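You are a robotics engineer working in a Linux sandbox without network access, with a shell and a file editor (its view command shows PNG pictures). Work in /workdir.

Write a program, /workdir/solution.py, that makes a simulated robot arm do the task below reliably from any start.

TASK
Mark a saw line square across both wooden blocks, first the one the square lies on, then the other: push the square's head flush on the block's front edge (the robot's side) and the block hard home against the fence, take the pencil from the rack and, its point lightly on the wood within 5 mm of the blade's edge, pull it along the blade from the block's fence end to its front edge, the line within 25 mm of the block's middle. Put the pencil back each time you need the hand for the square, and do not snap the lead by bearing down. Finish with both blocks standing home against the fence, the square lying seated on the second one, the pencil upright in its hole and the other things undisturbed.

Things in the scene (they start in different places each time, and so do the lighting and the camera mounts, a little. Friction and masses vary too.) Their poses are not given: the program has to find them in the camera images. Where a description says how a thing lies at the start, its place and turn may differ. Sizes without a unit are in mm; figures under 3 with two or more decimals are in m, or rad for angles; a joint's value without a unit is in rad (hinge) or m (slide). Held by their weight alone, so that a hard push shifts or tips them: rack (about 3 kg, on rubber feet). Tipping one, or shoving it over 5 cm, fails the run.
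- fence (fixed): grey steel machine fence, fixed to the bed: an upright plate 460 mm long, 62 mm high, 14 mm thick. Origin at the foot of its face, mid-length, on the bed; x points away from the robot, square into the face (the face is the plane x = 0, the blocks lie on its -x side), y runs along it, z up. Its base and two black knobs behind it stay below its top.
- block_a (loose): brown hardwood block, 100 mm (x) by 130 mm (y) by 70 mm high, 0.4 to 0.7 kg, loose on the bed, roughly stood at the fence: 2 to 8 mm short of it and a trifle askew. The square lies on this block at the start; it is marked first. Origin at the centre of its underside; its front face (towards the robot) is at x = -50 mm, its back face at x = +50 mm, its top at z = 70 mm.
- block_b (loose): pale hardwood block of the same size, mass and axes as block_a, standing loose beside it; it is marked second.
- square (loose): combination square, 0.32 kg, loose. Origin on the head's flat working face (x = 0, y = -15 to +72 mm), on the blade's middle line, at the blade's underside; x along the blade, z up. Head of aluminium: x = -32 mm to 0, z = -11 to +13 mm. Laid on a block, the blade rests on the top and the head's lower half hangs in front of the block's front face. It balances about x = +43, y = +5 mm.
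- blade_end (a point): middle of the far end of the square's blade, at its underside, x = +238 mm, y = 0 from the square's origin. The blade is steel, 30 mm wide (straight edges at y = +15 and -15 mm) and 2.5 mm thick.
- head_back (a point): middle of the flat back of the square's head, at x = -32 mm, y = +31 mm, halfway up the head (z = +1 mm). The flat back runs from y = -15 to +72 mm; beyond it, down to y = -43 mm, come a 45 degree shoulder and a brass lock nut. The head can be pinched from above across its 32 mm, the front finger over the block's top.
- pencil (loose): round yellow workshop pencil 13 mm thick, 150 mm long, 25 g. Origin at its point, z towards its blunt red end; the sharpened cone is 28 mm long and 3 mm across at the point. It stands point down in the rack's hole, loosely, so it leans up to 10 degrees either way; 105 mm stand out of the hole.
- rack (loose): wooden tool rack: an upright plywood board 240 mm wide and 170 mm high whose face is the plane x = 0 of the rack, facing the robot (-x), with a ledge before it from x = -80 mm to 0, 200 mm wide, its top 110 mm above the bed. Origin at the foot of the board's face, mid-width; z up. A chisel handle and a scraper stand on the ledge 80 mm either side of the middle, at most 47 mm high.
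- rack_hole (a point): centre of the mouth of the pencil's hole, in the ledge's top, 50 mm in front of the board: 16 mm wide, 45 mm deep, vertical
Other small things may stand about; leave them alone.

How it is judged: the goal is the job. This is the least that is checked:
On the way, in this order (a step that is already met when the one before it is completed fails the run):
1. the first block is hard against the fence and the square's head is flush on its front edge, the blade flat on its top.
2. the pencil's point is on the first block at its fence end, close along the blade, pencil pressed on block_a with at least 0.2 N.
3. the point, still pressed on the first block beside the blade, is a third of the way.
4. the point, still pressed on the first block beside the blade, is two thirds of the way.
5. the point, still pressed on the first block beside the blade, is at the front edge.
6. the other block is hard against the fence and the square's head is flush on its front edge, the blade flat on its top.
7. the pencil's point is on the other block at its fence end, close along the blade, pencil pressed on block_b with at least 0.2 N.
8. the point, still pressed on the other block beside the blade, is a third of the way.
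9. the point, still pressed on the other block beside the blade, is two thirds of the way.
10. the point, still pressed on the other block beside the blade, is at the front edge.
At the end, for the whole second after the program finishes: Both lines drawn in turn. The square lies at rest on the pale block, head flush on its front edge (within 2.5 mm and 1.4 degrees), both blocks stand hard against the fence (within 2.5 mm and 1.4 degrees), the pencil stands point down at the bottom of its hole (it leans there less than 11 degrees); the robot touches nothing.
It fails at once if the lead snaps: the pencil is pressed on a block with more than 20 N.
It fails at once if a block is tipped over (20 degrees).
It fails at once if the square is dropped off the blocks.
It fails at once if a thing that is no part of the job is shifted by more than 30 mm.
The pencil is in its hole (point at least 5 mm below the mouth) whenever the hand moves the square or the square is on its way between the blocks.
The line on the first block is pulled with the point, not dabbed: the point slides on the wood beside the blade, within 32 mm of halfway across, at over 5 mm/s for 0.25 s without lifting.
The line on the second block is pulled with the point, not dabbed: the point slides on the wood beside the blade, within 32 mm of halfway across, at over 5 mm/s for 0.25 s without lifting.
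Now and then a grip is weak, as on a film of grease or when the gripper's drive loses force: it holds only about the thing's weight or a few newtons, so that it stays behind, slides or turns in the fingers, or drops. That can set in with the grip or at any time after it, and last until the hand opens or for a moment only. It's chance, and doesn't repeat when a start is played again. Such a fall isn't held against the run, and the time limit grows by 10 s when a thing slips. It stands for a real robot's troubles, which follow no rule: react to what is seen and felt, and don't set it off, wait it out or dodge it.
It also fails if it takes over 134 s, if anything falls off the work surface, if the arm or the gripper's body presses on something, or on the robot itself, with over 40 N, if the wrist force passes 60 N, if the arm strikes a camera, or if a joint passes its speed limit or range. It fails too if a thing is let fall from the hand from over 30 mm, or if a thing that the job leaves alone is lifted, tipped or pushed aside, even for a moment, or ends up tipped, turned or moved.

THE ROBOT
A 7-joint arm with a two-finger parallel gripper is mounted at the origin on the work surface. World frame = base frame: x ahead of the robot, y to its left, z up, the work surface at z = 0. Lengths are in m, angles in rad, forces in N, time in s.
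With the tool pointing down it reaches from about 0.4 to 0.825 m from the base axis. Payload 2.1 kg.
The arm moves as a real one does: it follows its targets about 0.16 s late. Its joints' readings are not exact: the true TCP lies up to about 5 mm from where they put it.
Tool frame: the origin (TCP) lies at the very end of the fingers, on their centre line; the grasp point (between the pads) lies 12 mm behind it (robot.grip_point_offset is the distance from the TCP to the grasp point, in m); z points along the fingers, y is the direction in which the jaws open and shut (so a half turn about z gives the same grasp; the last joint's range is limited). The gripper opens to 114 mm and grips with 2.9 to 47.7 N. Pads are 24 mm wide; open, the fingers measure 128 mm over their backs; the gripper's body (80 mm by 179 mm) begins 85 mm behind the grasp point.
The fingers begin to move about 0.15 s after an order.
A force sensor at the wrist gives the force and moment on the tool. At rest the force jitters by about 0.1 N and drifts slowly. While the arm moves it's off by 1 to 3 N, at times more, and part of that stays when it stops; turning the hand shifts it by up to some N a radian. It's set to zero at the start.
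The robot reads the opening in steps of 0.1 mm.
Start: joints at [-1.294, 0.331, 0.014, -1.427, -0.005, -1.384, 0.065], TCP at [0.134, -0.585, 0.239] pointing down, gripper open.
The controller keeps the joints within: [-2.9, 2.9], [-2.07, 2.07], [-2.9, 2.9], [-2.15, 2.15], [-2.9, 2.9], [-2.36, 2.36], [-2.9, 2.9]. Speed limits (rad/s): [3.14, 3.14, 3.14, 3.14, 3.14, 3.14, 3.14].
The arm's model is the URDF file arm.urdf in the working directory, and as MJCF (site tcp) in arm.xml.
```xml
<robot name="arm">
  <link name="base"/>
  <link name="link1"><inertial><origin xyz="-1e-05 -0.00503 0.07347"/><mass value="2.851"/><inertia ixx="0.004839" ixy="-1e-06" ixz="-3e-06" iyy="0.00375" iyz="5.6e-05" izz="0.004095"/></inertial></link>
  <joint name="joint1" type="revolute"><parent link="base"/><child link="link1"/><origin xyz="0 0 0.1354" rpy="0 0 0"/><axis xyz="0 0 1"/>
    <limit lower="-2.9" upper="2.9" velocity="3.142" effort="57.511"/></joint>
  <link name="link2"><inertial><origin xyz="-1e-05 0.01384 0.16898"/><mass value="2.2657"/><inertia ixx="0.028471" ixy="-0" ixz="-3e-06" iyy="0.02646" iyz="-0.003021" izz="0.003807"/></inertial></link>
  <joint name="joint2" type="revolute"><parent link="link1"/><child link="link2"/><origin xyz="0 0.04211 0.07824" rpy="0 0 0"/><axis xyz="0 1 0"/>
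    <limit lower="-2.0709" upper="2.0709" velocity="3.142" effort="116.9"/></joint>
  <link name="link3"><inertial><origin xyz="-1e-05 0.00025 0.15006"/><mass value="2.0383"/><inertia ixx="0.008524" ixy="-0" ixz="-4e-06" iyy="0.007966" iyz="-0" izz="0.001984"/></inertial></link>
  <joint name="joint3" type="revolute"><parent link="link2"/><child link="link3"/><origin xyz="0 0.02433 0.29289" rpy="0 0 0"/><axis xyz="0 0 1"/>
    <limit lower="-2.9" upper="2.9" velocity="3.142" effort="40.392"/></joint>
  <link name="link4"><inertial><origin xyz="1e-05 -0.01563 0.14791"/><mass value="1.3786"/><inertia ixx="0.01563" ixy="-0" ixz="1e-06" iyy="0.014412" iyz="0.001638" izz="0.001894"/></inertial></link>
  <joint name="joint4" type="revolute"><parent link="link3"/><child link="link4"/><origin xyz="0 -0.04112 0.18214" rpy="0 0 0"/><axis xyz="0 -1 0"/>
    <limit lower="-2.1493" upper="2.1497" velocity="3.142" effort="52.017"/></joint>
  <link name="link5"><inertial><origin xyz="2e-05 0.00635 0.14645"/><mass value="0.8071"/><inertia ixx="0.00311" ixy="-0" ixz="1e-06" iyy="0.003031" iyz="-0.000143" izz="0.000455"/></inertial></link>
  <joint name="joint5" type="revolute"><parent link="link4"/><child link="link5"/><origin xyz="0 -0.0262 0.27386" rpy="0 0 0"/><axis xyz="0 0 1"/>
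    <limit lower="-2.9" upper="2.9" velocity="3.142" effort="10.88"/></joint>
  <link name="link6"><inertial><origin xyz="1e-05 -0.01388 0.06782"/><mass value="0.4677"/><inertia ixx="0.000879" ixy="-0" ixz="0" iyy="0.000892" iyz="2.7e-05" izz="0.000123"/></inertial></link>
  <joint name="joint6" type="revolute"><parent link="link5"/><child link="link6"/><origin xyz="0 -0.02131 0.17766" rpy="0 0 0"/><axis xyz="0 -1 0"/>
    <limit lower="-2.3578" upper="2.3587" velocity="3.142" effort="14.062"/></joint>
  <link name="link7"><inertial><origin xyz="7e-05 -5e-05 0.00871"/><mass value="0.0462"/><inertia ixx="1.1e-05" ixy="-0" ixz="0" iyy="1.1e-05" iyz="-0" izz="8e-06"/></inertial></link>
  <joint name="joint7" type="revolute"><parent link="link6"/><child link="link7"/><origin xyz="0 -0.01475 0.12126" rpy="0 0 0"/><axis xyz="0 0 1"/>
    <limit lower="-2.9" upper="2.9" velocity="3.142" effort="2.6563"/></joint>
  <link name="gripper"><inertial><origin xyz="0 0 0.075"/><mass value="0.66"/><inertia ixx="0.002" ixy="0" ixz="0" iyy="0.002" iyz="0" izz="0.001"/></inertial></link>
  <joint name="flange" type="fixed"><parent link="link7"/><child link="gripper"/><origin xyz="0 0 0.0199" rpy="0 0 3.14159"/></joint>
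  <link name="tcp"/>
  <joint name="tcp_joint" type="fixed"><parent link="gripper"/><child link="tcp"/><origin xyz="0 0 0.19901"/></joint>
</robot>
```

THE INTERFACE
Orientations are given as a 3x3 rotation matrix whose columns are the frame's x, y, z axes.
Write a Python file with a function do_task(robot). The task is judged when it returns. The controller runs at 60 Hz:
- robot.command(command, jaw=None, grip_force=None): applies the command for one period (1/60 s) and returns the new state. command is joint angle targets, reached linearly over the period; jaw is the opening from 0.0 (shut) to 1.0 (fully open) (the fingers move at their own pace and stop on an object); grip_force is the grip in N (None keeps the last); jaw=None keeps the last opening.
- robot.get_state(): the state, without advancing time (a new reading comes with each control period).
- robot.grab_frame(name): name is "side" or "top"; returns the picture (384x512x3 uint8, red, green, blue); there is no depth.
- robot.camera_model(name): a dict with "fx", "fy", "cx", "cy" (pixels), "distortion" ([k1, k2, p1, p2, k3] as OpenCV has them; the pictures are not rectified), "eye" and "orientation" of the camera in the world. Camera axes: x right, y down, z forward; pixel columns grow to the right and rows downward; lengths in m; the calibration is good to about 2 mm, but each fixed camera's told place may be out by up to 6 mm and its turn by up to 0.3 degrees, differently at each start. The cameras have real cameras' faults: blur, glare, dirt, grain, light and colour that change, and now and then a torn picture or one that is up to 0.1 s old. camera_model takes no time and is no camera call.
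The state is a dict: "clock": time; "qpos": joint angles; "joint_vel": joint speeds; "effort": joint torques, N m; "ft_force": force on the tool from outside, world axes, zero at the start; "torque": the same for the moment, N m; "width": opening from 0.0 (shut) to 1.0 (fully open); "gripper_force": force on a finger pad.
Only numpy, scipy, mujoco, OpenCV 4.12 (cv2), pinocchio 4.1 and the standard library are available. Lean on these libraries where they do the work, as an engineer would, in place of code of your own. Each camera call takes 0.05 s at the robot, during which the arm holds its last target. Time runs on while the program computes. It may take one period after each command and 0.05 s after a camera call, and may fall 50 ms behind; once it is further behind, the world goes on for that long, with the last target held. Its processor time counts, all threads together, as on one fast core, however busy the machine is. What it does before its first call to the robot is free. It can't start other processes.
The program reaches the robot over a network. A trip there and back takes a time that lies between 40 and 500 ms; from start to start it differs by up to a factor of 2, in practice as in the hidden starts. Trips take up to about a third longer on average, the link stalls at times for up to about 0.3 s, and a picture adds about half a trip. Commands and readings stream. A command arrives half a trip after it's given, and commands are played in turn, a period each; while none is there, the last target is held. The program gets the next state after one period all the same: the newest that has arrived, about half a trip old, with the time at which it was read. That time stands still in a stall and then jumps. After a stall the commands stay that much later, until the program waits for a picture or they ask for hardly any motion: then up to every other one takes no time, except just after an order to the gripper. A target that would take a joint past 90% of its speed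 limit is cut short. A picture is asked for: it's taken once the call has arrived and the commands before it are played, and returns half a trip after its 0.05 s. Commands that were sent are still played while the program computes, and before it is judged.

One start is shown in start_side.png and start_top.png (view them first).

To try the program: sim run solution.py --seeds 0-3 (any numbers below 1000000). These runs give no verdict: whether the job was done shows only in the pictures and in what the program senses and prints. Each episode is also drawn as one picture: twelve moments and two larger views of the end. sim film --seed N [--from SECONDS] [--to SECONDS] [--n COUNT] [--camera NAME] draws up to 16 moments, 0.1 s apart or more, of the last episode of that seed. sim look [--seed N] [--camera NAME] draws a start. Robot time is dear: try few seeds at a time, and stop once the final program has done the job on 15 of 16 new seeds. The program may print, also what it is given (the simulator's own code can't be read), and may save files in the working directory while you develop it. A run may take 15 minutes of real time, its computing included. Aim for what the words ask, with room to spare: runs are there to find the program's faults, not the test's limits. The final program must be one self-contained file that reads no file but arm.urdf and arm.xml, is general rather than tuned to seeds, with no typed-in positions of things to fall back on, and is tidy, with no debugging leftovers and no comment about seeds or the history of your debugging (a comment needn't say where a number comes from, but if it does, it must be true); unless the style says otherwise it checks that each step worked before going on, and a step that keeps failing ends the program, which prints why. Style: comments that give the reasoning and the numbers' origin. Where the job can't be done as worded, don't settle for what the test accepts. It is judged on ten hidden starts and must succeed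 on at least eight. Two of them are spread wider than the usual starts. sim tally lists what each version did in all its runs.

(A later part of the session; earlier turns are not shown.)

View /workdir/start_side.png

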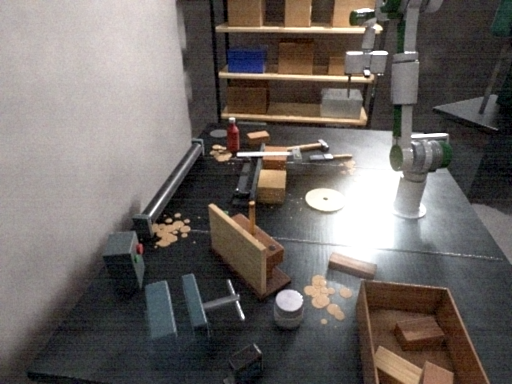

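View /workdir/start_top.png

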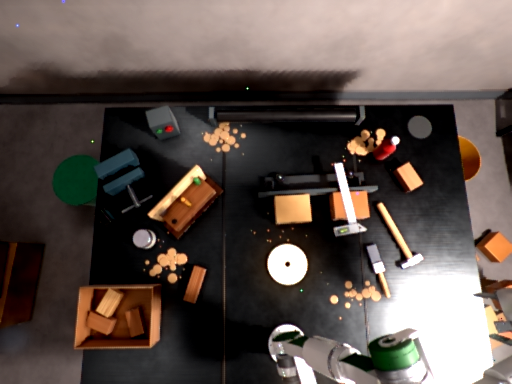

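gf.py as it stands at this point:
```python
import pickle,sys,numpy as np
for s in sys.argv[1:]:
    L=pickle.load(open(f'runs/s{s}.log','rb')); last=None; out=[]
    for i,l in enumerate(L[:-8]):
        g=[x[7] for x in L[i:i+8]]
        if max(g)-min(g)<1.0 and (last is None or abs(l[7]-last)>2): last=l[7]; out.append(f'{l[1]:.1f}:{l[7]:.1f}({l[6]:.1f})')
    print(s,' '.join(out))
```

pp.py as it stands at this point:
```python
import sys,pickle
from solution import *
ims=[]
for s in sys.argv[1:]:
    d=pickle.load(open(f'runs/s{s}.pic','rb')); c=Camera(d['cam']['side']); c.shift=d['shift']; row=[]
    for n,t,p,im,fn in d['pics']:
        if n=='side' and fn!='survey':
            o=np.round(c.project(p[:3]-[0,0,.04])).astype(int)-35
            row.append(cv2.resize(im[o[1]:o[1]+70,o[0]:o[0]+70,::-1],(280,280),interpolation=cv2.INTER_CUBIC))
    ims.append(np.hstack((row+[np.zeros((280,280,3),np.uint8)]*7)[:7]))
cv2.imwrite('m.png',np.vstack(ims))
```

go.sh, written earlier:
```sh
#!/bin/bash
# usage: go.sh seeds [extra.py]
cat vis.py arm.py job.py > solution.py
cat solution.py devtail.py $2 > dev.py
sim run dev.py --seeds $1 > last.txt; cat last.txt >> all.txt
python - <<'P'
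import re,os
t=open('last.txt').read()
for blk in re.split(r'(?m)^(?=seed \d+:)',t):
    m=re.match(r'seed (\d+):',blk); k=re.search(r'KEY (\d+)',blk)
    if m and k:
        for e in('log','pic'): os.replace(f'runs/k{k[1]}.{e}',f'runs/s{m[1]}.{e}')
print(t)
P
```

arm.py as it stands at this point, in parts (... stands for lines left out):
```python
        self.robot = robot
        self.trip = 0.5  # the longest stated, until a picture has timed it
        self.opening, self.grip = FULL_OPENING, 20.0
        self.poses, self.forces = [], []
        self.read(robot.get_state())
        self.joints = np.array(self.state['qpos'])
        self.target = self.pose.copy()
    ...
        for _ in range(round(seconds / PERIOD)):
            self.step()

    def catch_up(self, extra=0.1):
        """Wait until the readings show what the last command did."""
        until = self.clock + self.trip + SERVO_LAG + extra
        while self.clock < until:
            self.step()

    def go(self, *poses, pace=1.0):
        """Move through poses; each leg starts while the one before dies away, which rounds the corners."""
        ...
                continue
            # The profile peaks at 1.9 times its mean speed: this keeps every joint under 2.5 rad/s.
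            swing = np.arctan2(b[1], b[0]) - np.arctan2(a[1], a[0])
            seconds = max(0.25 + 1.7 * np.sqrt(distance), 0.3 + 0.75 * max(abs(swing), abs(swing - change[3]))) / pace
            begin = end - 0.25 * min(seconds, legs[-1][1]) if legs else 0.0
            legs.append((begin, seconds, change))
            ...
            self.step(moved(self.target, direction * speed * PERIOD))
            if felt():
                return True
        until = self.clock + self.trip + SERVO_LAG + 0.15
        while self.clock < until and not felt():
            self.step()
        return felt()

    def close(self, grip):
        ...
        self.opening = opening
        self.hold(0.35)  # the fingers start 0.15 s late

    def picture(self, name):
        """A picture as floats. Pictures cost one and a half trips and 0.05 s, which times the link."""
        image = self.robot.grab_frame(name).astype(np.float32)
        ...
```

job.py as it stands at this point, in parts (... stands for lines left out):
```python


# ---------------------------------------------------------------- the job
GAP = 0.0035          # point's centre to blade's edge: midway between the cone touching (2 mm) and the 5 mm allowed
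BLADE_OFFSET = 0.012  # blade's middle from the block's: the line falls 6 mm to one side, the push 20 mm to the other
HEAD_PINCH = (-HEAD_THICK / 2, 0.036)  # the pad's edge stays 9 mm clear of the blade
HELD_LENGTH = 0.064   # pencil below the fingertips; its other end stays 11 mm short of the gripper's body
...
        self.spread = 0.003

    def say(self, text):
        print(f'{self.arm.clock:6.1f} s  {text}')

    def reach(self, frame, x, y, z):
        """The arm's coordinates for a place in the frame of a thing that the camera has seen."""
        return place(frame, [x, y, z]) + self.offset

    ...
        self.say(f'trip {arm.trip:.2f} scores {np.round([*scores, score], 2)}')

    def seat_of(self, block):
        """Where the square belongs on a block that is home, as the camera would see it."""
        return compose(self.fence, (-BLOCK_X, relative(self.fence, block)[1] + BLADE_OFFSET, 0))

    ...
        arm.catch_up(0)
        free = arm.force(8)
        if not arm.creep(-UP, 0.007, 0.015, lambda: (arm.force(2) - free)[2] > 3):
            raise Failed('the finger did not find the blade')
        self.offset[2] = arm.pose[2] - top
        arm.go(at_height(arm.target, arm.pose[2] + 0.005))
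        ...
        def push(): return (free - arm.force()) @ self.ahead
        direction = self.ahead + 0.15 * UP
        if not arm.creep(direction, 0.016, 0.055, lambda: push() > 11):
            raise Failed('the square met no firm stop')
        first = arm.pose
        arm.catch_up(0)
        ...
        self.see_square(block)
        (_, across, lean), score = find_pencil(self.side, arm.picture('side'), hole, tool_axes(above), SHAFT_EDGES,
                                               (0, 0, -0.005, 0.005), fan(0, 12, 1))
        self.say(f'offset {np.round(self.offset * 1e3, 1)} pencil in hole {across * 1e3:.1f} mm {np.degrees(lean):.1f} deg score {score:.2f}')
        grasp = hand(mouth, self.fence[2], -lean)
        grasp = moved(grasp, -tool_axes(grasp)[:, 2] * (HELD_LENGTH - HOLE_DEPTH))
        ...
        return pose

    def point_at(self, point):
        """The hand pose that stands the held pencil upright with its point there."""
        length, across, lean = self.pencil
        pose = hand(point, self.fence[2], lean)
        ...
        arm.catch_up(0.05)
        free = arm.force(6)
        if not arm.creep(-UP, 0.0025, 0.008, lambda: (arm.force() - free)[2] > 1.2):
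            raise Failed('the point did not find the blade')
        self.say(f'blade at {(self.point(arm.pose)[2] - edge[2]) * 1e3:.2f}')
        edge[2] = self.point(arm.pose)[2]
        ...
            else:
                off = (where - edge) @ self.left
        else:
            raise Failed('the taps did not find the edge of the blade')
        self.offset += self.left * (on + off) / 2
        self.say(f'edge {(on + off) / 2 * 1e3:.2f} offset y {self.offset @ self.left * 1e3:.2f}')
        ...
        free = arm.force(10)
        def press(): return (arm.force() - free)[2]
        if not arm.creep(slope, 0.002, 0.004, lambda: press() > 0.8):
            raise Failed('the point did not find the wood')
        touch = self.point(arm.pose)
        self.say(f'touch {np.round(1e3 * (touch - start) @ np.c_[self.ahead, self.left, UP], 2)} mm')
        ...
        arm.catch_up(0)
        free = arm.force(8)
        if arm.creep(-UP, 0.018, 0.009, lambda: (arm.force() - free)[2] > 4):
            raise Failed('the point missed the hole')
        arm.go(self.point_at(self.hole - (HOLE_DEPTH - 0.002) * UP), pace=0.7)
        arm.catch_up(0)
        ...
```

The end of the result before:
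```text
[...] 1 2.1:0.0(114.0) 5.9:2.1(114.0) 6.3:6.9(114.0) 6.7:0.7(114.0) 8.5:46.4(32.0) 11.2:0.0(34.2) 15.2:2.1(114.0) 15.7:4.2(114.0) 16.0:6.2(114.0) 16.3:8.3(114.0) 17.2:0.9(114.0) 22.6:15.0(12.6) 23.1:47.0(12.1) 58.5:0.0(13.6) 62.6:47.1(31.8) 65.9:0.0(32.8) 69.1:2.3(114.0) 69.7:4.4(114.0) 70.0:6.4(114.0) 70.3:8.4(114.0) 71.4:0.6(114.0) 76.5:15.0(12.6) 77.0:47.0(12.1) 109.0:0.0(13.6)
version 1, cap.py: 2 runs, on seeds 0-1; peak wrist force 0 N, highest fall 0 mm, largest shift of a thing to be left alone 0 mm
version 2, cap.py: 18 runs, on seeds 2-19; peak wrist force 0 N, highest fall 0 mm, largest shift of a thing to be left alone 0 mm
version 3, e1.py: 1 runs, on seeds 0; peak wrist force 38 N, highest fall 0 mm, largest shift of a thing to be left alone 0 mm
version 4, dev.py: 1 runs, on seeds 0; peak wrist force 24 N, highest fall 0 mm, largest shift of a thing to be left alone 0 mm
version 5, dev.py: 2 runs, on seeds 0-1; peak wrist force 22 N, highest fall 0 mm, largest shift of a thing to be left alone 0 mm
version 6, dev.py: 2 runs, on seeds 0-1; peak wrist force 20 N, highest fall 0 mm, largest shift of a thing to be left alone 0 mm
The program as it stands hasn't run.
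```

```bash
cd /workdir; python - <<'E'
s=open('arm.py').read()
s=s.replace("seconds = max(0.25 + 1.7 * np.sqrt(distance), 0.3 + 0.75 * max(abs(swing), abs(swing - change[3]))) / pace",
"seconds = max(0.22 + 1.5 * np.sqrt(distance), 0.2 + 0.75 * max(abs(swing), abs(swing - change[3]))) / pace")
s=s.replace("        self.poses, self.forces = [], []\n","        self.poses, self.forces, self.trips = [], [], []\n")
a=s.index('    def picture(')
s=s[:a]+'''    def holding(self, width):
        """Whether the jaws are shut on a thing this wide with about the force that was ordered."""
        return abs(self.width - width) < 0.002 and self.state['gripper_force'] > 0.7 * self.grip

    def picture(self, name):
        return self.robot.grab_frame(name).astype(np.float32)

    def timed_picture(self, name):
        """A picture that follows on another costs one and a half trips and 0.05 s, which times the link."""
        before = self.robot.get_state()['clock']
        image = self.picture(name)
        self.read(self.robot.get_state())
        self.trips.append((self.clock - before - 0.05) / 1.5)
        self.trip = float(np.clip(np.median(self.trips), 0.05, 0.6))
        return image
'''
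s=s.replace('''        return self.robot.grab_frame(name).astype(np.float32)

    def timed_picture(self, name):
        """A picture that follows on another costs one and a half trips and 0.05 s, which times the link."""
        before = self.robot.get_state()['clock']
        image = self.picture(name)
        self.read(self.robot.get_state())
        self.trips.append((self.clock - before - 0.05) / 1.5)
        self.trip = float(np.clip(np.median(self.trips), 0.05, 0.6))
        return image
''','''        """Take a picture. That costs one and a half trips and 0.05 s, so it also times the link."""
        before = self.robot.get_state()['clock']
        image = self.robot.grab_frame(name).astype(np.float32)
        self.read(self.robot.get_state())
        self.trips.append((self.clock - before - 0.05) / 1.5)
        self.trip = float(np.clip(np.median(self.trips), 0.05, 0.6))
        return image
''')
s=s.replace('''    def catch_up(self, extra=0.1):
        """Wait until the readings show what the last command did."""
        until = self.clock + self.trip + SERVO_LAG + extra
        while self.clock < until:
            self.step()
''','''    def shown_at(self, extra=0.0):
        """The clock of the first reading that will show what the last command did."""
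        return self.clock + self.trip + SERVO_LAG + extra

    def wait(self, until, unless=lambda: False):
        while self.clock < until and not unless():
            self.step()

    def catch_up(self, extra=0.0):
        self.wait(self.shown_at(extra))
''').replace('''        until = self.clock + self.trip + SERVO_LAG + 0.15
        while self.clock < until and not felt():
            self.step()
        return felt()''','''        self.wait(self.shown_at(0.2), felt)
        return felt()''')
open('arm.py','w').write(s)
E
cat > job.py <<'E'


# ---------------------------------------------------------------- the job
GAP = 0.0035          # point's centre to blade's edge: midway between the cone touching (2 mm) and the 5 mm allowed
BLADE_OFFSET = 0.012  # blade's middle from the block's, which puts the line 6 mm off the middle on the other side
HEAD_PINCH = (-HEAD_THICK / 2, 0.040)  # the pad is then 13 mm from the blade and 20 mm from the head's end
HEAD_PUSH = 0.009     # between the square's balance point and the middle of the face that meets the block
HELD_LENGTH = 0.064   # pencil below the fingertips; its other end stays 11 mm short of the gripper's body
PRESS = 2.4           # N on the point; at 4.5 N its drag was seen to turn the pencil in the fingers
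END_MARGIN = 0.005    # the line stops this short of each edge; 2 mm from the front the cone would shove the head
FIRM_GRIP = 47.0
TRIES = 4
MM_DEG = np.array([1e3, 1e3, 180 / np.pi])


class Job:
    def __init__(self, robot):
        self.arm = Arm(robot)
        self.top, self.side = Camera(robot.camera_model('top')), Camera(robot.camera_model('side'))
        self.offset = np.zeros(3)  # added to what the top camera sees, gives the arm's coordinates; found by touch
        self.edge = None           # middle of the blade's edge over the block, in the arm's coordinates
        self.last_edge = None      # the same for the square's last place, carried along with the square
        self.hole = None           # the hole's mouth in the arm's coordinates
        self.tool_axis = None      # where the side camera sees a pencil that is held straight
        self.pencil = None         # the held pencil: its point's tool z and x, and its lean

    def say(self, text):
        print(f'{self.arm.clock:6.1f} s  {text}')

    def attempt(self, step, recover):
        for left in range(TRIES - 1, -1, -1):
            try:
                return step()
            except Failed as reason:
                if not left:
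                    raise
                self.say(f'trying again, because {reason}')
                recover()

    def reach(self, frame, x, y, z):
        """The arm's coordinates for a place in the frame of a thing that the camera has seen."""
        return place(frame, [x, y, z]) + self.offset

    def seat_of(self, block):
        """Where the square belongs on a block that is home, as the camera would see it."""
        return compose(self.fence, (-BLOCK_X, relative(self.fence, block)[1] + BLADE_OFFSET, 0))

    # ------------------------------------------------------------ looking
    def survey(self):
        """Find everything. Two pictures must agree, since one may be torn or lost in glare."""
        views = []
        for _ in range(12):
            image = self.arm.picture('top')
            poses, scores = find_all(self.top, image)
            self.say(f'scores {np.round(scores, 2)}')
            if min(scores) < 0.3:
                continue
            same = [view for view in views if (np.abs(view - poses) * MM_DEG < [5, 5, 2.5]).all()
                    and abs(view[0, 2] - poses[0, 2]) < np.radians(0.3)]
            if same:
                break
            views.append(poses)
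        else:
            raise Failed('the top camera shows no clear fence, blocks, square and rack')
        self.fence, *self.blocks, self.square, self.rack = np.mean([*same, poses], 0)
        self.ahead, self.left = turn('z', self.fence[2]).T[:2]
        self.seen_hole = place(self.rack, [HOLE_X, 0, LEDGE_TOP])
        align_side(self.side, self.arm.picture('side'), self.rack)
        # The held pencil is inspected near the rack, where the side camera has the open bench behind it.
        x = self.fence[0] - 0.23
        self.show = hand([x, max(self.seen_hole[1], np.sqrt(max(0.48 ** 2 - x * x, 0))), TRAVEL_Z], self.fence[2])

    def square_lies_at(self, expected, slack):
        """Look for the square, up to three times, and tell whether it is within slack (mm, mm, degrees) of a pose."""
        for _ in range(3):
            pose, score = locate(self.top, self.arm.picture('top'), SQUARE_EDGES, expected, 0.015, 4)
            error = relative(expected, pose) * MM_DEG
            self.say(f'square off by {np.round(error, 2)} score {score:.2f}')
            if score > 0.3:
                self.square = pose
                if (np.abs(error) < slack).all():
                    return True
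        return False

    def find_square_again(self):
        """Let go, move out of the camera's way and find the square on either block."""
        arm = self.arm
        arm.release(0.07)
        arm.go(at_height(arm.target, TRAVEL_Z), self.show)
        for _ in range(3):
            image = arm.picture('top')
            found = [locate(self.top, image, SQUARE_EDGES, compose(block, (-BX - 0.015, 0, 0)), 0.075, 30)
                     for block in self.blocks]
            self.square, score = max(found, key=lambda each: each[1])
            balance = place(self.square, [0.043, 0.005, 0])
            if score > 0.3 and any((np.abs(relative(block, balance)[:2]) < [BX, BY]).all() for block in self.blocks):
                return
        raise Failed('the square no longer lies on a block')

    def see_standing_pencil(self):
        """The lean, towards the fence, of the pencil in its hole, or None if it is not there."""
        axes = tool_axes(self.show)
        for _ in range(3):
            (_, across, lean), score = find_pencil(self.side, self.arm.picture('side'), self.seen_hole, axes,
                                                   SHAFT_EDGES, (0, 0, -0.005, 0.005), fan(0, 12, 1))
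            self.say(f'pencil in hole {across * 1e3:.1f} mm {np.degrees(lean):.1f} deg score {score:.2f}')
            if score > 0.25:
                return -lean
        return None

    def see_held_pencil(self, turned=0.0):
        """The held pencil's pose as the side camera has it, from the inspection place."""
        arm = self.arm
        arm.travel(self.show + [0, 0, 0, turned, 0, 0])
        arm.hold(0.3)  # the arm lags, and a picture may be 0.1 s old
        for _ in range(3):
            image = arm.picture('side')
            if arm.width < PENCIL_RADIUS:
                raise Failed('the pencil has slipped out of the fingers')
            pose, score = find_pencil(self.side, image, self.seen_show, tool_axes(self.show), POINT_EDGES,
                                      (0.040, 0.100, -0.030, 0.030), fan(0, 0 if turned else 24, 2))
            self.say(f'in hand {np.round(pose * MM_DEG, 1)} {score:.2f}')
            if score > 0.25:
                return pose
        raise Failed('the side camera does not show the pencil in the hand')

    # ------------------------------------------------------------ the square
    def feel_height(self):
        """Touch the blade with the front finger; its height is known, so this gives the arm's error in z."""
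        arm = self.arm
        top = BLOCK_TOP + BLADE_THICK
        arm.opening = FULL_OPENING
        arm.travel(hand(self.reach(self.square, 0, 0, top + 0.007), self.square[2] - np.pi / 2), 0.2)
        arm.catch_up()
        free = arm.force(8)
        if not arm.creep(-UP, 0.007, 0.015, lambda: (arm.force(2) - free)[2] > 3):
            raise Failed('the finger did not find the blade')
        self.offset[2] = arm.pose[2] - top
        arm.go(at_height(arm.target, arm.pose[2] + 0.005))

    def carry_square(self, block, gap):
        """Pinch the head and lay the square straight on a block, a gap short of its seat."""
        arm = self.arm
        z = BLOCK_TOP + 0.002
        pinch = hand(self.reach(self.square, *HEAD_PINCH, z), self.square[2] - np.pi / 2)
        arm.opening = 0.062
        arm.travel(pinch, min(arm.target[2], TRAVEL_Z))
        arm.catch_up()
        free = arm.force(8)
        if abs(arm.close(FIRM_GRIP) - HEAD_THICK) > 0.003:
            raise Failed(f'the jaws shut at {arm.width * 1e3:.1f} mm, not on the head')
        down = hand(self.reach(self.seat_of(block), HEAD_PINCH[0] - gap, HEAD_PINCH[1], z), self.fence[2] - np.pi / 2)
        lift = 0.007 * UP  # low, so that a square that slips only drops back on the wood
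        arm.go(moved(pinch, lift + min((down - pinch)[:3] @ self.ahead, 0) * self.ahead))
        arm.catch_up(0.15)
        weight = (free - arm.force(8))[2]
        self.say(f'weight {weight:.2f}')
        if weight < 2.1 or not arm.holding(HEAD_THICK):  # it weighs 3.1 N
            arm.go(moved(arm.target, -lift))
            raise Failed('the hand does not carry the square')
        arm.go(moved(down, lift), down)
        arm.hold(0.15)
        arm.release(FULL_OPENING)
        if self.edge is not None:
            self.last_edge = self.edge + (down - pinch)[:3]

    def push_home(self, block, gap):
        """Push on the head's back with the rear finger alone, so that square and block are free to turn flush."""
        arm = self.arm
        seat = self.seat_of(block)
        # Rolled by 5 degrees, the open hand's front finger rides 10 mm higher, clear of the blade.
        start = hand(self.reach(seat, -HEAD_THICK - gap - 0.005, HEAD_PUSH, BLOCK_TOP - 0.002),
                     self.fence[2] - np.pi / 2, roll=np.radians(5))
        finger = np.array([0, FULL_OPENING / 2, 0])
        start = moved(start, -tool_axes(start) @ finger)
        arm.go(moved(start, self.left * ((arm.target - start)[:3] @ self.left)), start, pace=0.8)
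        free = arm.force(20)

        def push():
            return (free - arm.force()) @ self.ahead

        # The arm gives downwards as it pushes, hence the rising line. Sliding takes 7 N at most; the force goes on
        # to 18 N or so before the stop arrives, and a block that is home does not move any more in that time.
        for force in (11, 19):
            if not arm.creep(self.ahead + 0.15 * UP, 0.016, gap + 0.045, lambda: push() > force):
                raise Failed('the square met no firm stop')
            first = arm.pose
            arm.catch_up()
            stop = arm.pose
            self.say(f'pushed {(stop - start)[:3] @ self.ahead * 1e3:.1f} mm, last {(stop - first)[:3] @ self.ahead * 1e3:.1f}, {np.round(arm.force() - free, 1)}')
            if (stop - first)[:3] @ self.ahead < 0.001 and push() > 11:
                break
        else:
            raise Failed('the block does not come to rest at the fence')
        self.front = stop[:3] + tool_axes(stop) @ finger + HEAD_THICK * self.ahead
        arm.go(moved(arm.target, self.ahead * ((stop - arm.target)[:3] @ self.ahead - 0.010)), pace=1.2)

    def seat_square(self, block):
        """Leaves the hand over the rack, out of the camera's way."""
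        seat = self.seat_of(block)
        # The block is up to 8 mm short of the fence. Until a push has been felt the arm's x is uncertain too.
        gap = np.clip(-BX - relative(self.fence, block)[0], 0, 0.008) + (0.013 if self.hole is None else 0.006)
        self.carry_square(block, gap)
        self.push_home(block, gap)
        error = (self.front - self.reach(seat, 0, 0, 0)) @ self.ahead
        self.arm.travel(self.over_hole(self.offset + error * self.ahead))
        self.edge = None
        if not self.square_lies_at(seat, (5, 12, 1.0)):
            raise Failed('the square does not lie seated')
        self.offset += error * self.ahead
        self.say(f'offset {np.round(self.offset * 1e3, 1)}')

    # ------------------------------------------------------------ the pencil
    def over_hole(self, offset):
        return at_height(hand(self.seen_hole + offset if self.hole is None else self.hole, self.fence[2]), TRAVEL_Z)

    def point_at(self, point):
        """The hand pose that stands the held pencil upright with its point there."""
        length, across, lean = self.pencil
        pose = hand(point, self.fence[2], lean)
        return moved(pose, -tool_axes(pose) @ [across, 0, length])

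    def point(self, pose):
        return pose[:3] + tool_axes(pose) @ [self.pencil[1], 0, self.pencil[0]]

    def check_grip(self):
        if not self.arm.holding(2 * PENCIL_RADIUS):
            raise Failed('the grip on the pencil has gone slack')

    def take_pencil(self):
        """Grip the pencil with the jaws shutting across the line to be drawn, so that they centre it that way."""
        arm = self.arm
        arm.opening, lean = 0.048, 0.0
        if self.hole is None:
            self.hole = self.seen_hole + self.offset
        if arm.target[2] > TRAVEL_Z - 0.01:  # otherwise the open fingers are still round the pencil
            arm.travel(self.over_hole(self.offset))
            lean = self.see_standing_pencil()
            if lean is None:
                raise Failed('the pencil is not in its hole')
        grasp = hand(self.hole, self.fence[2], lean)
        grasp = moved(grasp, -tool_axes(grasp)[:, 2] * (HELD_LENGTH - HOLE_DEPTH))
        arm.go(at_height(grasp, max(grasp[2], arm.target[2] - 0.02)), grasp)
        arm.hold(0.1)
        if abs(arm.close(15) - 2 * PENCIL_RADIUS) > 0.002:  # lightly at first, to spare the rack
            raise Failed(f'the jaws shut at {arm.width * 1e3:.1f} mm, not on the pencil')
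        # A hole that is off to one side pulls the hand over, all but the 1.5 mm of play that the pencil has in it.
        pulled = (arm.pose - grasp)[:3] @ self.left
        pulled = (pulled + np.clip(pulled, -0.0015, 0.0015)) * self.left
        self.say(f'pulled {pulled @ self.left * 1e3:.1f}')
        self.hole = self.hole + pulled
        self.pencil, arm.grip = np.array([HELD_LENGTH, 0, 0]), FIRM_GRIP
        arm.go(moved(grasp, pulled + 0.004 * UP), at_height(moved(grasp, pulled), TRAVEL_Z))
        if self.tool_axis is None:
            # A quarter turn shows the camera the direction in which the jaws centre the pencil: that is the tool's
            # axis, whatever the errors of camera and arm.
            self.offset += pulled
            self.seen_show = self.show[:3] - self.offset
            seen = self.see_held_pencil(np.pi / 2)
            self.tool_axis = np.array([np.clip(seen[0] - HELD_LENGTH, -0.004, 0.004), seen[1], 0])
        self.inspect_pencil()
        self.check_grip()
        if abs(self.pencil[0] - HELD_LENGTH) > 0.006:
            raise Failed('the pencil has slid in the fingers')
        self.hole = self.hole + self.ahead * np.clip(self.pencil[1] - HOLE_DEPTH * self.pencil[2], -0.004, 0.004)

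    def inspect_pencil(self):
        seen = self.see_held_pencil() - self.tool_axis
        if abs(seen[0] - self.pencil[0]) < 0.005:  # the camera is poorer at the length than grasp and touch are
            seen[0] = self.pencil[0]
        self.pencil = seen

    def feel_blade(self, spot):
        """Lower the point on the blade. Returns the blade's height and the force reading in free air."""
        arm = self.arm
        arm.travel(self.point_at(spot + 0.0025 * UP), 0.24)
        arm.catch_up()
        free = arm.force(6)
        # With 4 N/mm in the arm and a stop that comes 0.7 s late, this speed makes 8 N.
        if not arm.creep(-UP, 0.0025, 0.009, lambda: (arm.force() - free)[2] > 1.2):
            raise Failed('the point did not find the blade')
        height = self.point(arm.pose)[2]
        self.say(f'blade at {(height - spot[2]) * 1e3:.2f}')
        arm.go(self.point_at([*spot[:2], height + 0.005]))
        self.check_grip()
        return height, free

    def tap(self, spot, free):
        """Dip the point to between the blade's top and the wood. Returns whether it hit the blade, and where."""
        arm = self.arm
        high = self.point_at(spot + 0.005 * UP)  # a smaller move would be swallowed by the joints' friction
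        for depth in (0.0020, 0.0027):
            arm.go(high, self.point_at(spot - depth * UP), pace=0.9)
            arm.hold(0.3)
            begun, until = len(arm.poses) - 3, arm.shown_at(0.05)
            arm.go(high, pace=1.1)
            arm.wait(until)
            self.check_grip()
            points = np.array([self.point(pose) for pose in arm.poses[begun:]])
            press = np.convolve((np.array(arm.forces[begun:]) - free)[:, 2], np.ones(4) / 4, 'same')
            sunk = spot[2] - points[:, 2].min()
            self.say(f'  tap y {(points[points[:, 2].argmin()] - self.origin) @ self.left * 1e3:.2f} (cmd {(spot - self.origin) @ self.left * 1e3:.2f}) sunk {sunk * 1e3:.2f} F {press.max():.1f}')
            if press.max() > 1.8 and sunk < 0.0012:
                return True, points[press.argmax()]
            if sunk > 0.0007:
                return False, points[points[:, 2].argmin()]
        raise Failed('a tap neither hit nor missed the blade')

    def feel_edge(self):
        """Find the blade's edge to within 0.7 mm by bisection; the cameras are some 5 mm out."""
        guess, stride = self.reach(self.square, BX, -BLADE_HALF, 0), 0.0028
        if self.edge is not None:
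            guess = self.edge
        elif self.last_edge is not None:
            stride = 0.0012
            if abs((self.last_edge - guess) @ self.left) < 0.004:  # else the square has shifted in the carry
                self.say(f'dead reckoning - camera {(self.last_edge - guess) @ self.left * 1e3:.2f}')
                guess = self.last_edge
        guess = np.append((guess + self.ahead * ((self.front - guess) @ self.ahead + BX))[:2],
                          BLOCK_TOP + BLADE_THICK + self.offset[2])
        height, free = self.feel_blade(guess + 0.009 * self.left)
        self.pencil[0] += height - guess[2]
        self.origin = guess
        if self.edge is not None:
            return
        off, on, y = -np.inf, np.inf, -POINT_RADIUS  # y is the point's centre: its rim catches the blade first
        for _ in range(9):
            hit, where = self.tap(guess + y * self.left, free)
            y = (where - guess) @ self.left
            off, on = (off, min(on, y)) if hit else (max(off, y), on)
            if on - off < 0.0014:
                self.edge = guess + ((on + off) / 2 + POINT_RADIUS) * self.left
                self.offset += self.left * ((self.edge - self.reach(self.square, BX, -BLADE_HALF, 0)) @ self.left)
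                self.say(f'edge {((on + off) / 2 + POINT_RADIUS) * 1e3:.2f} offset y {self.offset @ self.left * 1e3:.2f}')
                return
            if off > 0.007:  # this is where the blade was felt a moment ago
                raise Failed('the pencil has slid up in the fingers')
            y = (on + off) / 2 if np.isfinite(on - off) else y + (-stride if hit else stride)
        raise Failed('the taps did not find the edge of the blade')

    def pull_line(self):
        arm = self.arm
        length = BLOCK_X - 2 * END_MARGIN
        start = self.edge - GAP * self.left + length / 2 * self.ahead - BLADE_THICK * UP
        # Gliding in at 45 degrees turns each joint the way it will turn in the stroke, so none sticks at the start.
        glide = -(self.ahead + UP)
        arm.go(self.point_at(start - 0.007 * glide))
        arm.go(self.point_at(start - 0.0016 * glide), pace=0.7)
        until = arm.shown_at()
        while arm.clock < until:
            arm.step(moved(arm.target, 0.0015 * PERIOD * glide))
        free = arm.force(8)

        def press():
            return (arm.force() - free)[2]

        if not arm.creep(glide, 0.0015, 0.003, lambda: press() > 0.8):
            raise Failed('the point did not find the wood')
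        touch = self.point(arm.pose)[2]
        self.say(f'touch {np.round(1e3 * (self.point(arm.pose) - start) @ np.c_[self.ahead, self.left, UP], 2)} mm')
        if touch - start[2] > 0.0015:
            self.edge = None
            raise Failed('the point came down on the blade')
        done, z = (start - self.point(arm.target)) @ self.ahead, self.point(arm.target)[2]
        level, speed, error = touch - 0.0006, 0.0015, 0.0
        begun, steer_from = len(arm.poses), arm.shown_at(0.3)
        while done < length:
            speed = min(speed + 0.035 * PERIOD, 0.024, 0.003 + np.sqrt(2 * 0.05 * (length - done)))
            done = min(length, done + speed * PERIOD)
            if arm.clock > steer_from:  # gains low enough for a force that is read half a second late
                error = PRESS - press()
                level -= 0.00022 * PERIOD * error
            z += 0.12 * (level - 0.00012 * error - z)
            arm.step(self.point_at([*(start - done * self.ahead)[:2], z]))
            self.check_grip()
            if self.point(arm.pose)[2] < touch - 0.0022:
                raise Failed('the pencil gives way in the fingers')
        arm.hold(0.3)
        until = arm.shown_at(-SERVO_LAG)
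        arm.go(moved(arm.target, 0.02 * UP + 0.012 * self.ahead))
        arm.wait(until)

        track = (np.array([self.point(pose) for pose in arm.poses[begun:]]) - start) @ np.c_[-self.ahead, self.left]
        end = np.argmax(track[:, 0] > length - 0.002)
        presses = np.convolve((np.array(arm.forces[begun:]) - free)[:end + 8, 2], np.ones(8) / 8, 'valid')
        self.say(f'line pulled with {presses.min():.1f} to {presses.max():.1f} N, straying {np.abs(track[:end, 1]).max(initial=0) * 1e3:.1f} mm; level {(level - touch) * 1e3:.2f}')
        if end == 0 or presses.min() < 0.4:
            raise Failed('the point did not stay on the wood to the end')

    def draw(self):
        self.take_pencil()
        self.feel_edge()
        self.pull_line()
        before = self.pencil
        self.inspect_pencil()
        if abs(self.pencil[1] - before[1]) > 0.006:
            raise Failed('the pencil turned in the fingers, so the line fell short')

    def put_back(self):
        """Stand the pencil in its hole and open the fingers."""
        arm = self.arm
        arm.travel(self.point_at(self.hole + 0.005 * UP))
        free = arm.force(10)
        if arm.creep(-UP, 0.018, 0.010, lambda: (arm.force() - free)[2] > 5):
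            raise Failed('the point missed the hole')
        arm.go(self.point_at(self.hole - (HOLE_DEPTH - 0.002) * UP), pace=0.7)
        arm.hold(0.15)
        arm.release(0.048)
        self.pencil = None

    def lift_and_inspect(self):
        self.arm.go(at_height(self.arm.target, TRAVEL_Z))
        self.inspect_pencil()

    def give_up_grip(self):
        """After a failed try: a grip that has gone weak is only cured by a new one, and that needs the hole."""
        arm = self.arm
        if self.pencil is not None and self.tool_axis is not None and arm.width > PENCIL_RADIUS:
            if not np.allclose(arm.target, self.show):
                self.lift_and_inspect()
            self.attempt(self.put_back, self.lift_and_inspect)
        else:
            arm.release(0.048)
            arm.go(at_height(arm.target, TRAVEL_Z))
            self.pencil = None

    def mark(self, block):
        self.attempt(lambda: self.seat_square(block), self.find_square_again)
        self.attempt(self.draw, self.give_up_grip)
        undisturbed = self.square_lies_at(self.square, (2.0, 2.0, 0.7))
        self.attempt(self.put_back, self.lift_and_inspect)
        self.arm.go(at_height(self.arm.target, TRAVEL_Z))
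        if self.see_standing_pencil() is None:
            raise Failed('the pencil is not back in its hole')
        return undisturbed

    def run(self):
        self.survey()
        self.feel_height()
        for name, block in zip(('first', 'second'), self.blocks):
            if not self.mark(block):
                self.say('the square moved during the stroke; marking this block again')
                if not self.mark(block):
                    raise Failed('the square keeps moving during the stroke')
            self.say(f'{name} block marked')


def do_task(robot):
    try:
        Job(robot).run()
    except Failed as reason:
        print('Stopped, because', reason)
E
cat >> vis.py <<'E'


def find_all(camera, image):
    """Poses of fence, first block, second block, square and rack, and how well they match."""
    work = find_work(camera, image)
    if work is None:
        return None, [0.0]
    fence, blocks, square, scores = work
    rack, score = find_rack(camera, image)
    return np.array([fence, *blocks, square, rack]), [*scores, score]
E
./go.sh 2-5; python gf.py 2 3 4 5; python pp.py 2 3 4 5
```

View /workdir/m.png

```text
seed 2: ran (98.84 s, 0.57 s of it while the program computed)
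  peaks (forces smoothed over 0.04 s; joint_speed as a share of its limit): {'wrist_N': 20.18, 'joint_speed': 0.68}
  printed:
       0.3 s  scores [0.75 0.78 0.54 0.64]
       1.0 s  scores [0.75 0.79 0.54 0.63]
       8.4 s  weight 3.33
      13.5 s  pushed 21.0 mm, last 0.1, [-17.6   0.9   1.6]
      16.5 s  square off by [-0.45 -1.1   0.14] score 0.81
      16.5 s  offset [-3.9  0.2  3.2]
      17.1 s  pencil in hole 1.3 mm 0.5 deg score 0.42
      19.2 s  pulled -3.2
      22.2 s  in hand [60.5  1.  -1. ] 0.44
      24.4 s  in hand [61.2  1.3 -0.8] 0.42
      28.3 s  blade at -0.26
      30.2 s    tap y -2.76 (cmd -1.50) sunk 1.60 F 0.9
      31.7 s    tap y -0.33 (cmd 0.04) sunk 0.52 F 0.9
      32.9 s    tap y -0.73 (cmd 0.04) sunk 1.93 F 1.3
      34.4 s    tap y 1.65 (cmd 2.07) sunk 0.72 F 2.8
      35.8 s    tap y 0.33 (cmd 0.46) sunk 1.45 F 0.8
      35.8 s  edge 2.49 offset y -0.71
      38.6 s  touch [ 0.28 -0.03  0.01] mm
      43.5 s  line pulled with 1.1 to 3.2 N, straying 0.1 mm; level -0.43
      46.2 s  in hand [58.1  0.8 -0.2] 0.44
      46.8 s  square off by [-1.09  1.49 -0.38] score 0.82
      52.0 s  pencil in hole 1.6 mm 0.2 deg score 0.39
      52.0 s  first block marked
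      56.3 s  weight 2.72
      61.8 s  pushed 17.8 mm, last 0.1, [-18.9   2.    4.9]
      64.5 s  square off by [-1.34 -3.35  0.11] score 0.78
      64.5 s  offset [-3.6 -0.5  3.2]
      65.0 s  pencil in hole 1.4 mm -0.3 deg score 0.38
      67.2 s  pulled 0.2
      69.9 s  in hand [60.2  1.2  0.2] 0.42
      69.9 s  dead reckoning - camera 1.82
      73.9 s  blade at -0.61
      75.8 s    tap y -1.70 (cmd -1.50) sunk 0.42 F 4.2
      77.3 s    tap y -2.99 (cmd -2.92) sunk 0.54 F 3.5
      78.7 s    tap y -4.59 (cmd -4.19) sunk 1.49 F 0.4
      80.1 s    tap y -4.80 (cmd -3.79) sunk 1.48 F 0.5
      81.3 s    tap y -4.10 (cmd -3.79) sunk 1.30 F 0.6
      81.3 s  edge -2.05 offset y -0.93
      84.1 s  touch [ 0.29 -0.23  0.12] mm
      89.0 s  line pulled with 1.2 to 3.4 N, straying 0.6 mm; level -0.35
      91.5 s  in hand [60.4  1.2  0.8] 0.43
      92.1 s  square off by [-0.14  0.34 -0.12] score 0.77
      97.3 s  pencil in hole 1.5 mm -0.6 deg score 0.39
      97.3 s  second block marked
    KEY 3092215
seed 3: ran (90.8 s, 0.67 s of it while the program computed)
  peaks (forces smoothed over 0.04 s; joint_speed as a share of its limit): {'wrist_N': 18.34, 'joint_speed': 0.66}
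  printed:
       0.3 s  scores [0.77 0.85 0.59 0.62]
       0.9 s  scores [0.77 0.85 0.59 0.62]
       8.0 s  weight 3.49
      13.4 s  pushed 25.4 mm, last 0.1, [-16.9   1.4   3. ]
      16.2 s  square off by [-0.44 -2.1  -0.  ] score 0.88
      16.2 s  offset [1.8 0.  3.2]
      16.6 s  pencil in hole 0.8 mm -0.8 deg score 0.45
      18.5 s  pulled 1.7
      21.6 s  in hand [62.2  0.3 -0.6] 0.44
      23.7 s  in hand [61.5  1.7  0.2] 0.43
      27.7 s  blade at -0.40
      29.5 s    tap y -2.58 (cmd -1.50) sunk 1.49 F 0.5
      30.9 s    tap y -0.79 (cmd 0.22) sunk 1.15 F 1.5
      32.3 s    tap y 1.77 (cmd 2.01) sunk 0.25 F 3.8
      33.6 s    tap y -0.49 (cmd 0.49) sunk 0.68 F 2.4
      33.6 s  edge 1.18 offset y 2.86
      36.2 s  touch [ 0.47 -0.04  0.28] mm
      41.1 s  line pulled with 1.3 to 3.1 N, straying 0.1 mm; level -0.41
      43.7 s  in hand [61.8  1.8  1. ] 0.43
      44.1 s  square off by [ 0.02 -0.02 -0.  ] score 0.88
      48.8 s  pencil in hole 2.7 mm -2.0 deg score 0.44
      48.8 s  first block marked
      52.9 s  weight 3.45
      58.4 s  pushed 19.7 mm, last 0.1, [-17.4  -0.2   3.5]
      60.9 s  square off by [-0.39 -2.97  0.27] score 0.86
      60.9 s  offset [2.8 2.9 3.2]
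      61.3 s  pencil in hole 1.7 mm -3.3 deg score 0.44
      63.3 s  pulled -0.4
      65.7 s  in hand [62.3  1.1  0.8] 0.44
      65.7 s  dead reckoning - camera 2.74
      69.4 s  blade at -0.33
      71.2 s    tap y -2.32 (cmd -1.50) sunk 0.42 F 3.4
      72.6 s    tap y -3.81 (cmd -3.52) sunk 1.43 F 0.5
      74.0 s    tap y -3.51 (cmd -3.06) sunk 1.32 F 0.6
      74.0 s  edge -1.42 offset y 4.18
      76.5 s  touch [ 0.42 -0.33  0.26] mm
      81.4 s  line pulled with 1.2 to 3.4 N, straying 0.4 mm; level -0.47
      83.8 s  in hand [61.4  2.2  1.5] 0.42
      84.4 s  square off by [-0.05 -0.03  0.01] score 0.87
      89.2 s  pencil in hole 2.9 mm -1.5 deg score 0.45
      89.2 s  second block marked
    KEY 3222512
seed 4: ran (102.49 s, 0.52 s of it while the program computed)
  peaks (forces smoothed over 0.04 s; joint_speed as a share of its limit): {'wrist_N': 21.97, 'joint_speed': 0.65}
  printed:
       0.5 s  scores [0.75 0.82 0.5  0.65]
       1.4 s  scores [0.75 0.79 0.51 0.64]
       9.5 s  weight 2.73
      15.6 s  pushed 32.5 mm, last 0.1, [-19.4   2.9   4.5]
      18.6 s  square off by [ 0.14 -4.31  0.07] score 0.85
      18.6 s  offset [ 9.6 -0.6  3.3]
      19.3 s  pencil in hole 0.2 mm -0.9 deg score 0.34
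      21.5 s  pulled 0.1
      24.8 s  in hand [58.4  6.7 -0.1] 0.47
      27.1 s  in hand [62.4  3.2  0.8] 0.47
      31.3 s  blade at -0.17
      33.3 s    tap y -3.72 (cmd -1.50) sunk 1.43 F 1.8
      34.8 s    tap y -1.17 (cmd -0.92) sunk 0.03 F 1.5
      36.2 s    tap y -1.33 (cmd -0.92) sunk 0.54 F 5.9
      37.8 s    tap y -4.38 (cmd -2.54) sunk 1.84 F 1.0
      39.1 s    tap y -3.29 (cmd -2.54) sunk 1.21 F 1.1
      40.6 s    tap y -4.00 (cmd -2.32) sunk 1.71 F 1.7
      41.9 s    tap y -2.78 (cmd -2.32) sunk 0.65 F 2.1
      41.9 s  edge -1.40 offset y -1.29
      44.9 s  touch [0.39 0.12 0.12] mm
      49.7 s  line pulled with 1.3 to 3.8 N, straying 0.2 mm; level -0.34
      52.6 s  in hand [63.   3.6  1.8] 0.47
      53.3 s  square off by [ 0.37 -0.38  0.16] score 0.87
      58.5 s  pencil in hole 2.0 mm -2.0 deg score 0.30
      58.5 s  first block marked
      63.1 s  weight 2.68
      68.6 s  pushed 16.4 mm, last 0.1, [-19.8   1.7   5.4]
      71.3 s  square off by [-0.17 -3.58  0.17] score 0.84
      71.3 s  offset [ 9.1 -1.9  3.3]
      72.0 s  pencil in hole 2.1 mm -2.0 deg score 0.30
      74.2 s  pulled 1.0
      76.9 s  in hand [60.1  7.2 -0.7] 0.47
      76.9 s  dead reckoning - camera 3.94
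      81.0 s  blade at -0.37
      83.0 s    tap y -2.76 (cmd -1.50) sunk 0.56 F 2.4
      84.6 s    tap y -4.02 (cmd -3.91) sunk 1.34 F 0.3
      84.6 s  edge -1.86 offset y 0.78
      87.3 s  touch [0.55 0.07 0.28] mm
      92.2 s  line pulled with 1.2 to 3.3 N, straying 0.4 mm; level -0.42
      94.8 s  in hand [61.   6.6 -0.2] 0.48
      95.5 s  square off by [ 0.07 -0.21  0.07] score 0.85
     100.8 s  pencil in hole 1.6 mm -1.3 deg score 0.30
     100.8 s  second block marked
    KEY 2988482
seed 5: ran (47.84 s, 0.39 s of it while the program computed)
  peaks (forces smoothed over 0.04 s; joint_speed as a share of its limit): {'wrist_N': 29.65, 'joint_speed': 0.87}
  printed:
       0.3 s  scores [0.74 0.79 0.64 0.62]
       0.9 s  scores [0.74 0.79 0.64 0.62]
       8.6 s  weight 3.55
      14.1 s  pushed 30.6 mm, last 0.3, [-17.9  -1.8   4.1]
      16.8 s  square off by [-1.68 -3.    0.39] score 0.79
      16.8 s  offset [ 4.9 -0.2  3.3]
      17.3 s  pencil in hole 0.1 mm -1.7 deg score 0.48
      19.3 s  pulled -0.5
      22.4 s  in hand [67.5  2.7 -3. ] 0.34
      24.6 s  in hand [58.7  0.5 -3.8] 0.39
      24.6 s  trying again, because the pencil has slid in the fingers
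      29.4 s  pulled 1.3
      31.8 s  in hand [52.8  2.5 -0.4] 0.35
      31.8 s  trying again, because the pencil has slid in the fingers
      36.7 s  pulled -0.7
      39.1 s  in hand [59.3  4.3  2.6] 0.37
      39.1 s  trying again, because the pencil has slid in the fingers
      43.9 s  pulled 0.0
      46.3 s  in hand [40.   6.2  8.1] 0.35
    Stopped, because the pencil has slid in the fingers
    KEY 3077454
seed 2 drawn, picture: /workdir/pics/film_30_2.png
seed 3 drawn, picture: /workdir/pics/film_30_3.png
seed 4 drawn, picture: /workdir/pics/film_30_4.png
seed 5 drawn, picture: /workdir/pics/film_30_5.png
4 run

2 1.7:0.0(114.0) 5.2:5.5(114.0) 5.6:0.5(114.0) 7.3:47.0(31.8) 9.7:0.0(33.3) 12.3:2.0(114.0) 12.8:4.1(114.0) 13.1:6.2(114.0) 13.4:8.2(114.0) 14.3:0.3(114.0) 19.1:15.0(12.6) 19.5:47.0(12.1) 50.8:0.0(13.6) 55.2:47.0(31.8) 58.1:0.1(32.3) 60.5:2.5(114.0) 61.1:4.5(114.0) 61.4:6.6(114.0) 61.6:8.6(114.0) 62.5:0.3(114.0) 67.1:15.4(12.7) 67.5:47.0(12.1) 96.1:0.0(13.6)
3 1.5:0.0(114.0) 5.0:5.0(114.0) 5.4:0.6(114.0) 7.0:47.0(31.8) 9.2:0.0(32.8) 12.1:2.5(114.0) 12.8:4.6(114.0) 13.1:6.7(114.0) 13.5:8.7(114.0) 14.0:0.7(114.0) 18.4:15.0(12.6) 18.8:47.0(12.1) 47.7:0.0(14.3) 51.8:47.1(31.8) 54.7:0.0(32.8) 57.0:2.2(114.0) 57.7:4.2(114.0) 58.0:6.4(114.0) 58.3:8.6(114.0) 59.1:0.7(114.0) 63.2:15.0(12.6) 63.5:47.1(12.3) 88.0:0.0(13.0)
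4 2.2:0.0(114.0) 6.2:6.9(114.0) 6.5:0.5(114.0) 8.3:46.3(32.1) 10.9:0.1(33.0) 14.2:2.1(114.0) 14.8:4.1(114.0) 15.1:6.2(114.0) 15.3:8.3(114.0) 16.5:0.6(114.0) 21.4:15.0(12.6) 21.9:47.1(12.3) 57.4:0.0(15.0) 61.9:47.0(31.8) 65.0:0.3(32.3) 67.3:2.3(114.0) 67.8:4.9(114.0) 68.1:6.9(114.0) 68.4:9.0(114.0) 69.4:0.8(114.0) 74.1:15.0(12.6) 74.6:47.1(12.3) 99.6:0.0(13.6)
5 1.5:0.0(114.0) 5.5:5.6(114.0) 5.9:0.5(114.0) 7.5:46.6(31.9) 9.8:0.0(33.4) 12.8:2.2(114.0) 13.4:4.2(114.0) 13.7:6.2(114.0) 13.9:8.3(114.0) 14.8:0.9(114.0) 19.2:15.5(12.7) 19.6:47.1(12.3) 28.3:0.3(13.6) 29.3:15.0(12.6) 29.7:47.2(12.3) 35.5:0.3(13.7) 36.6:15.0(12.6) 37.0:47.1(12.3) 42.8:0.0(13.0) 43.8:15.5(12.7) 44.2:47.0(12.1)
```

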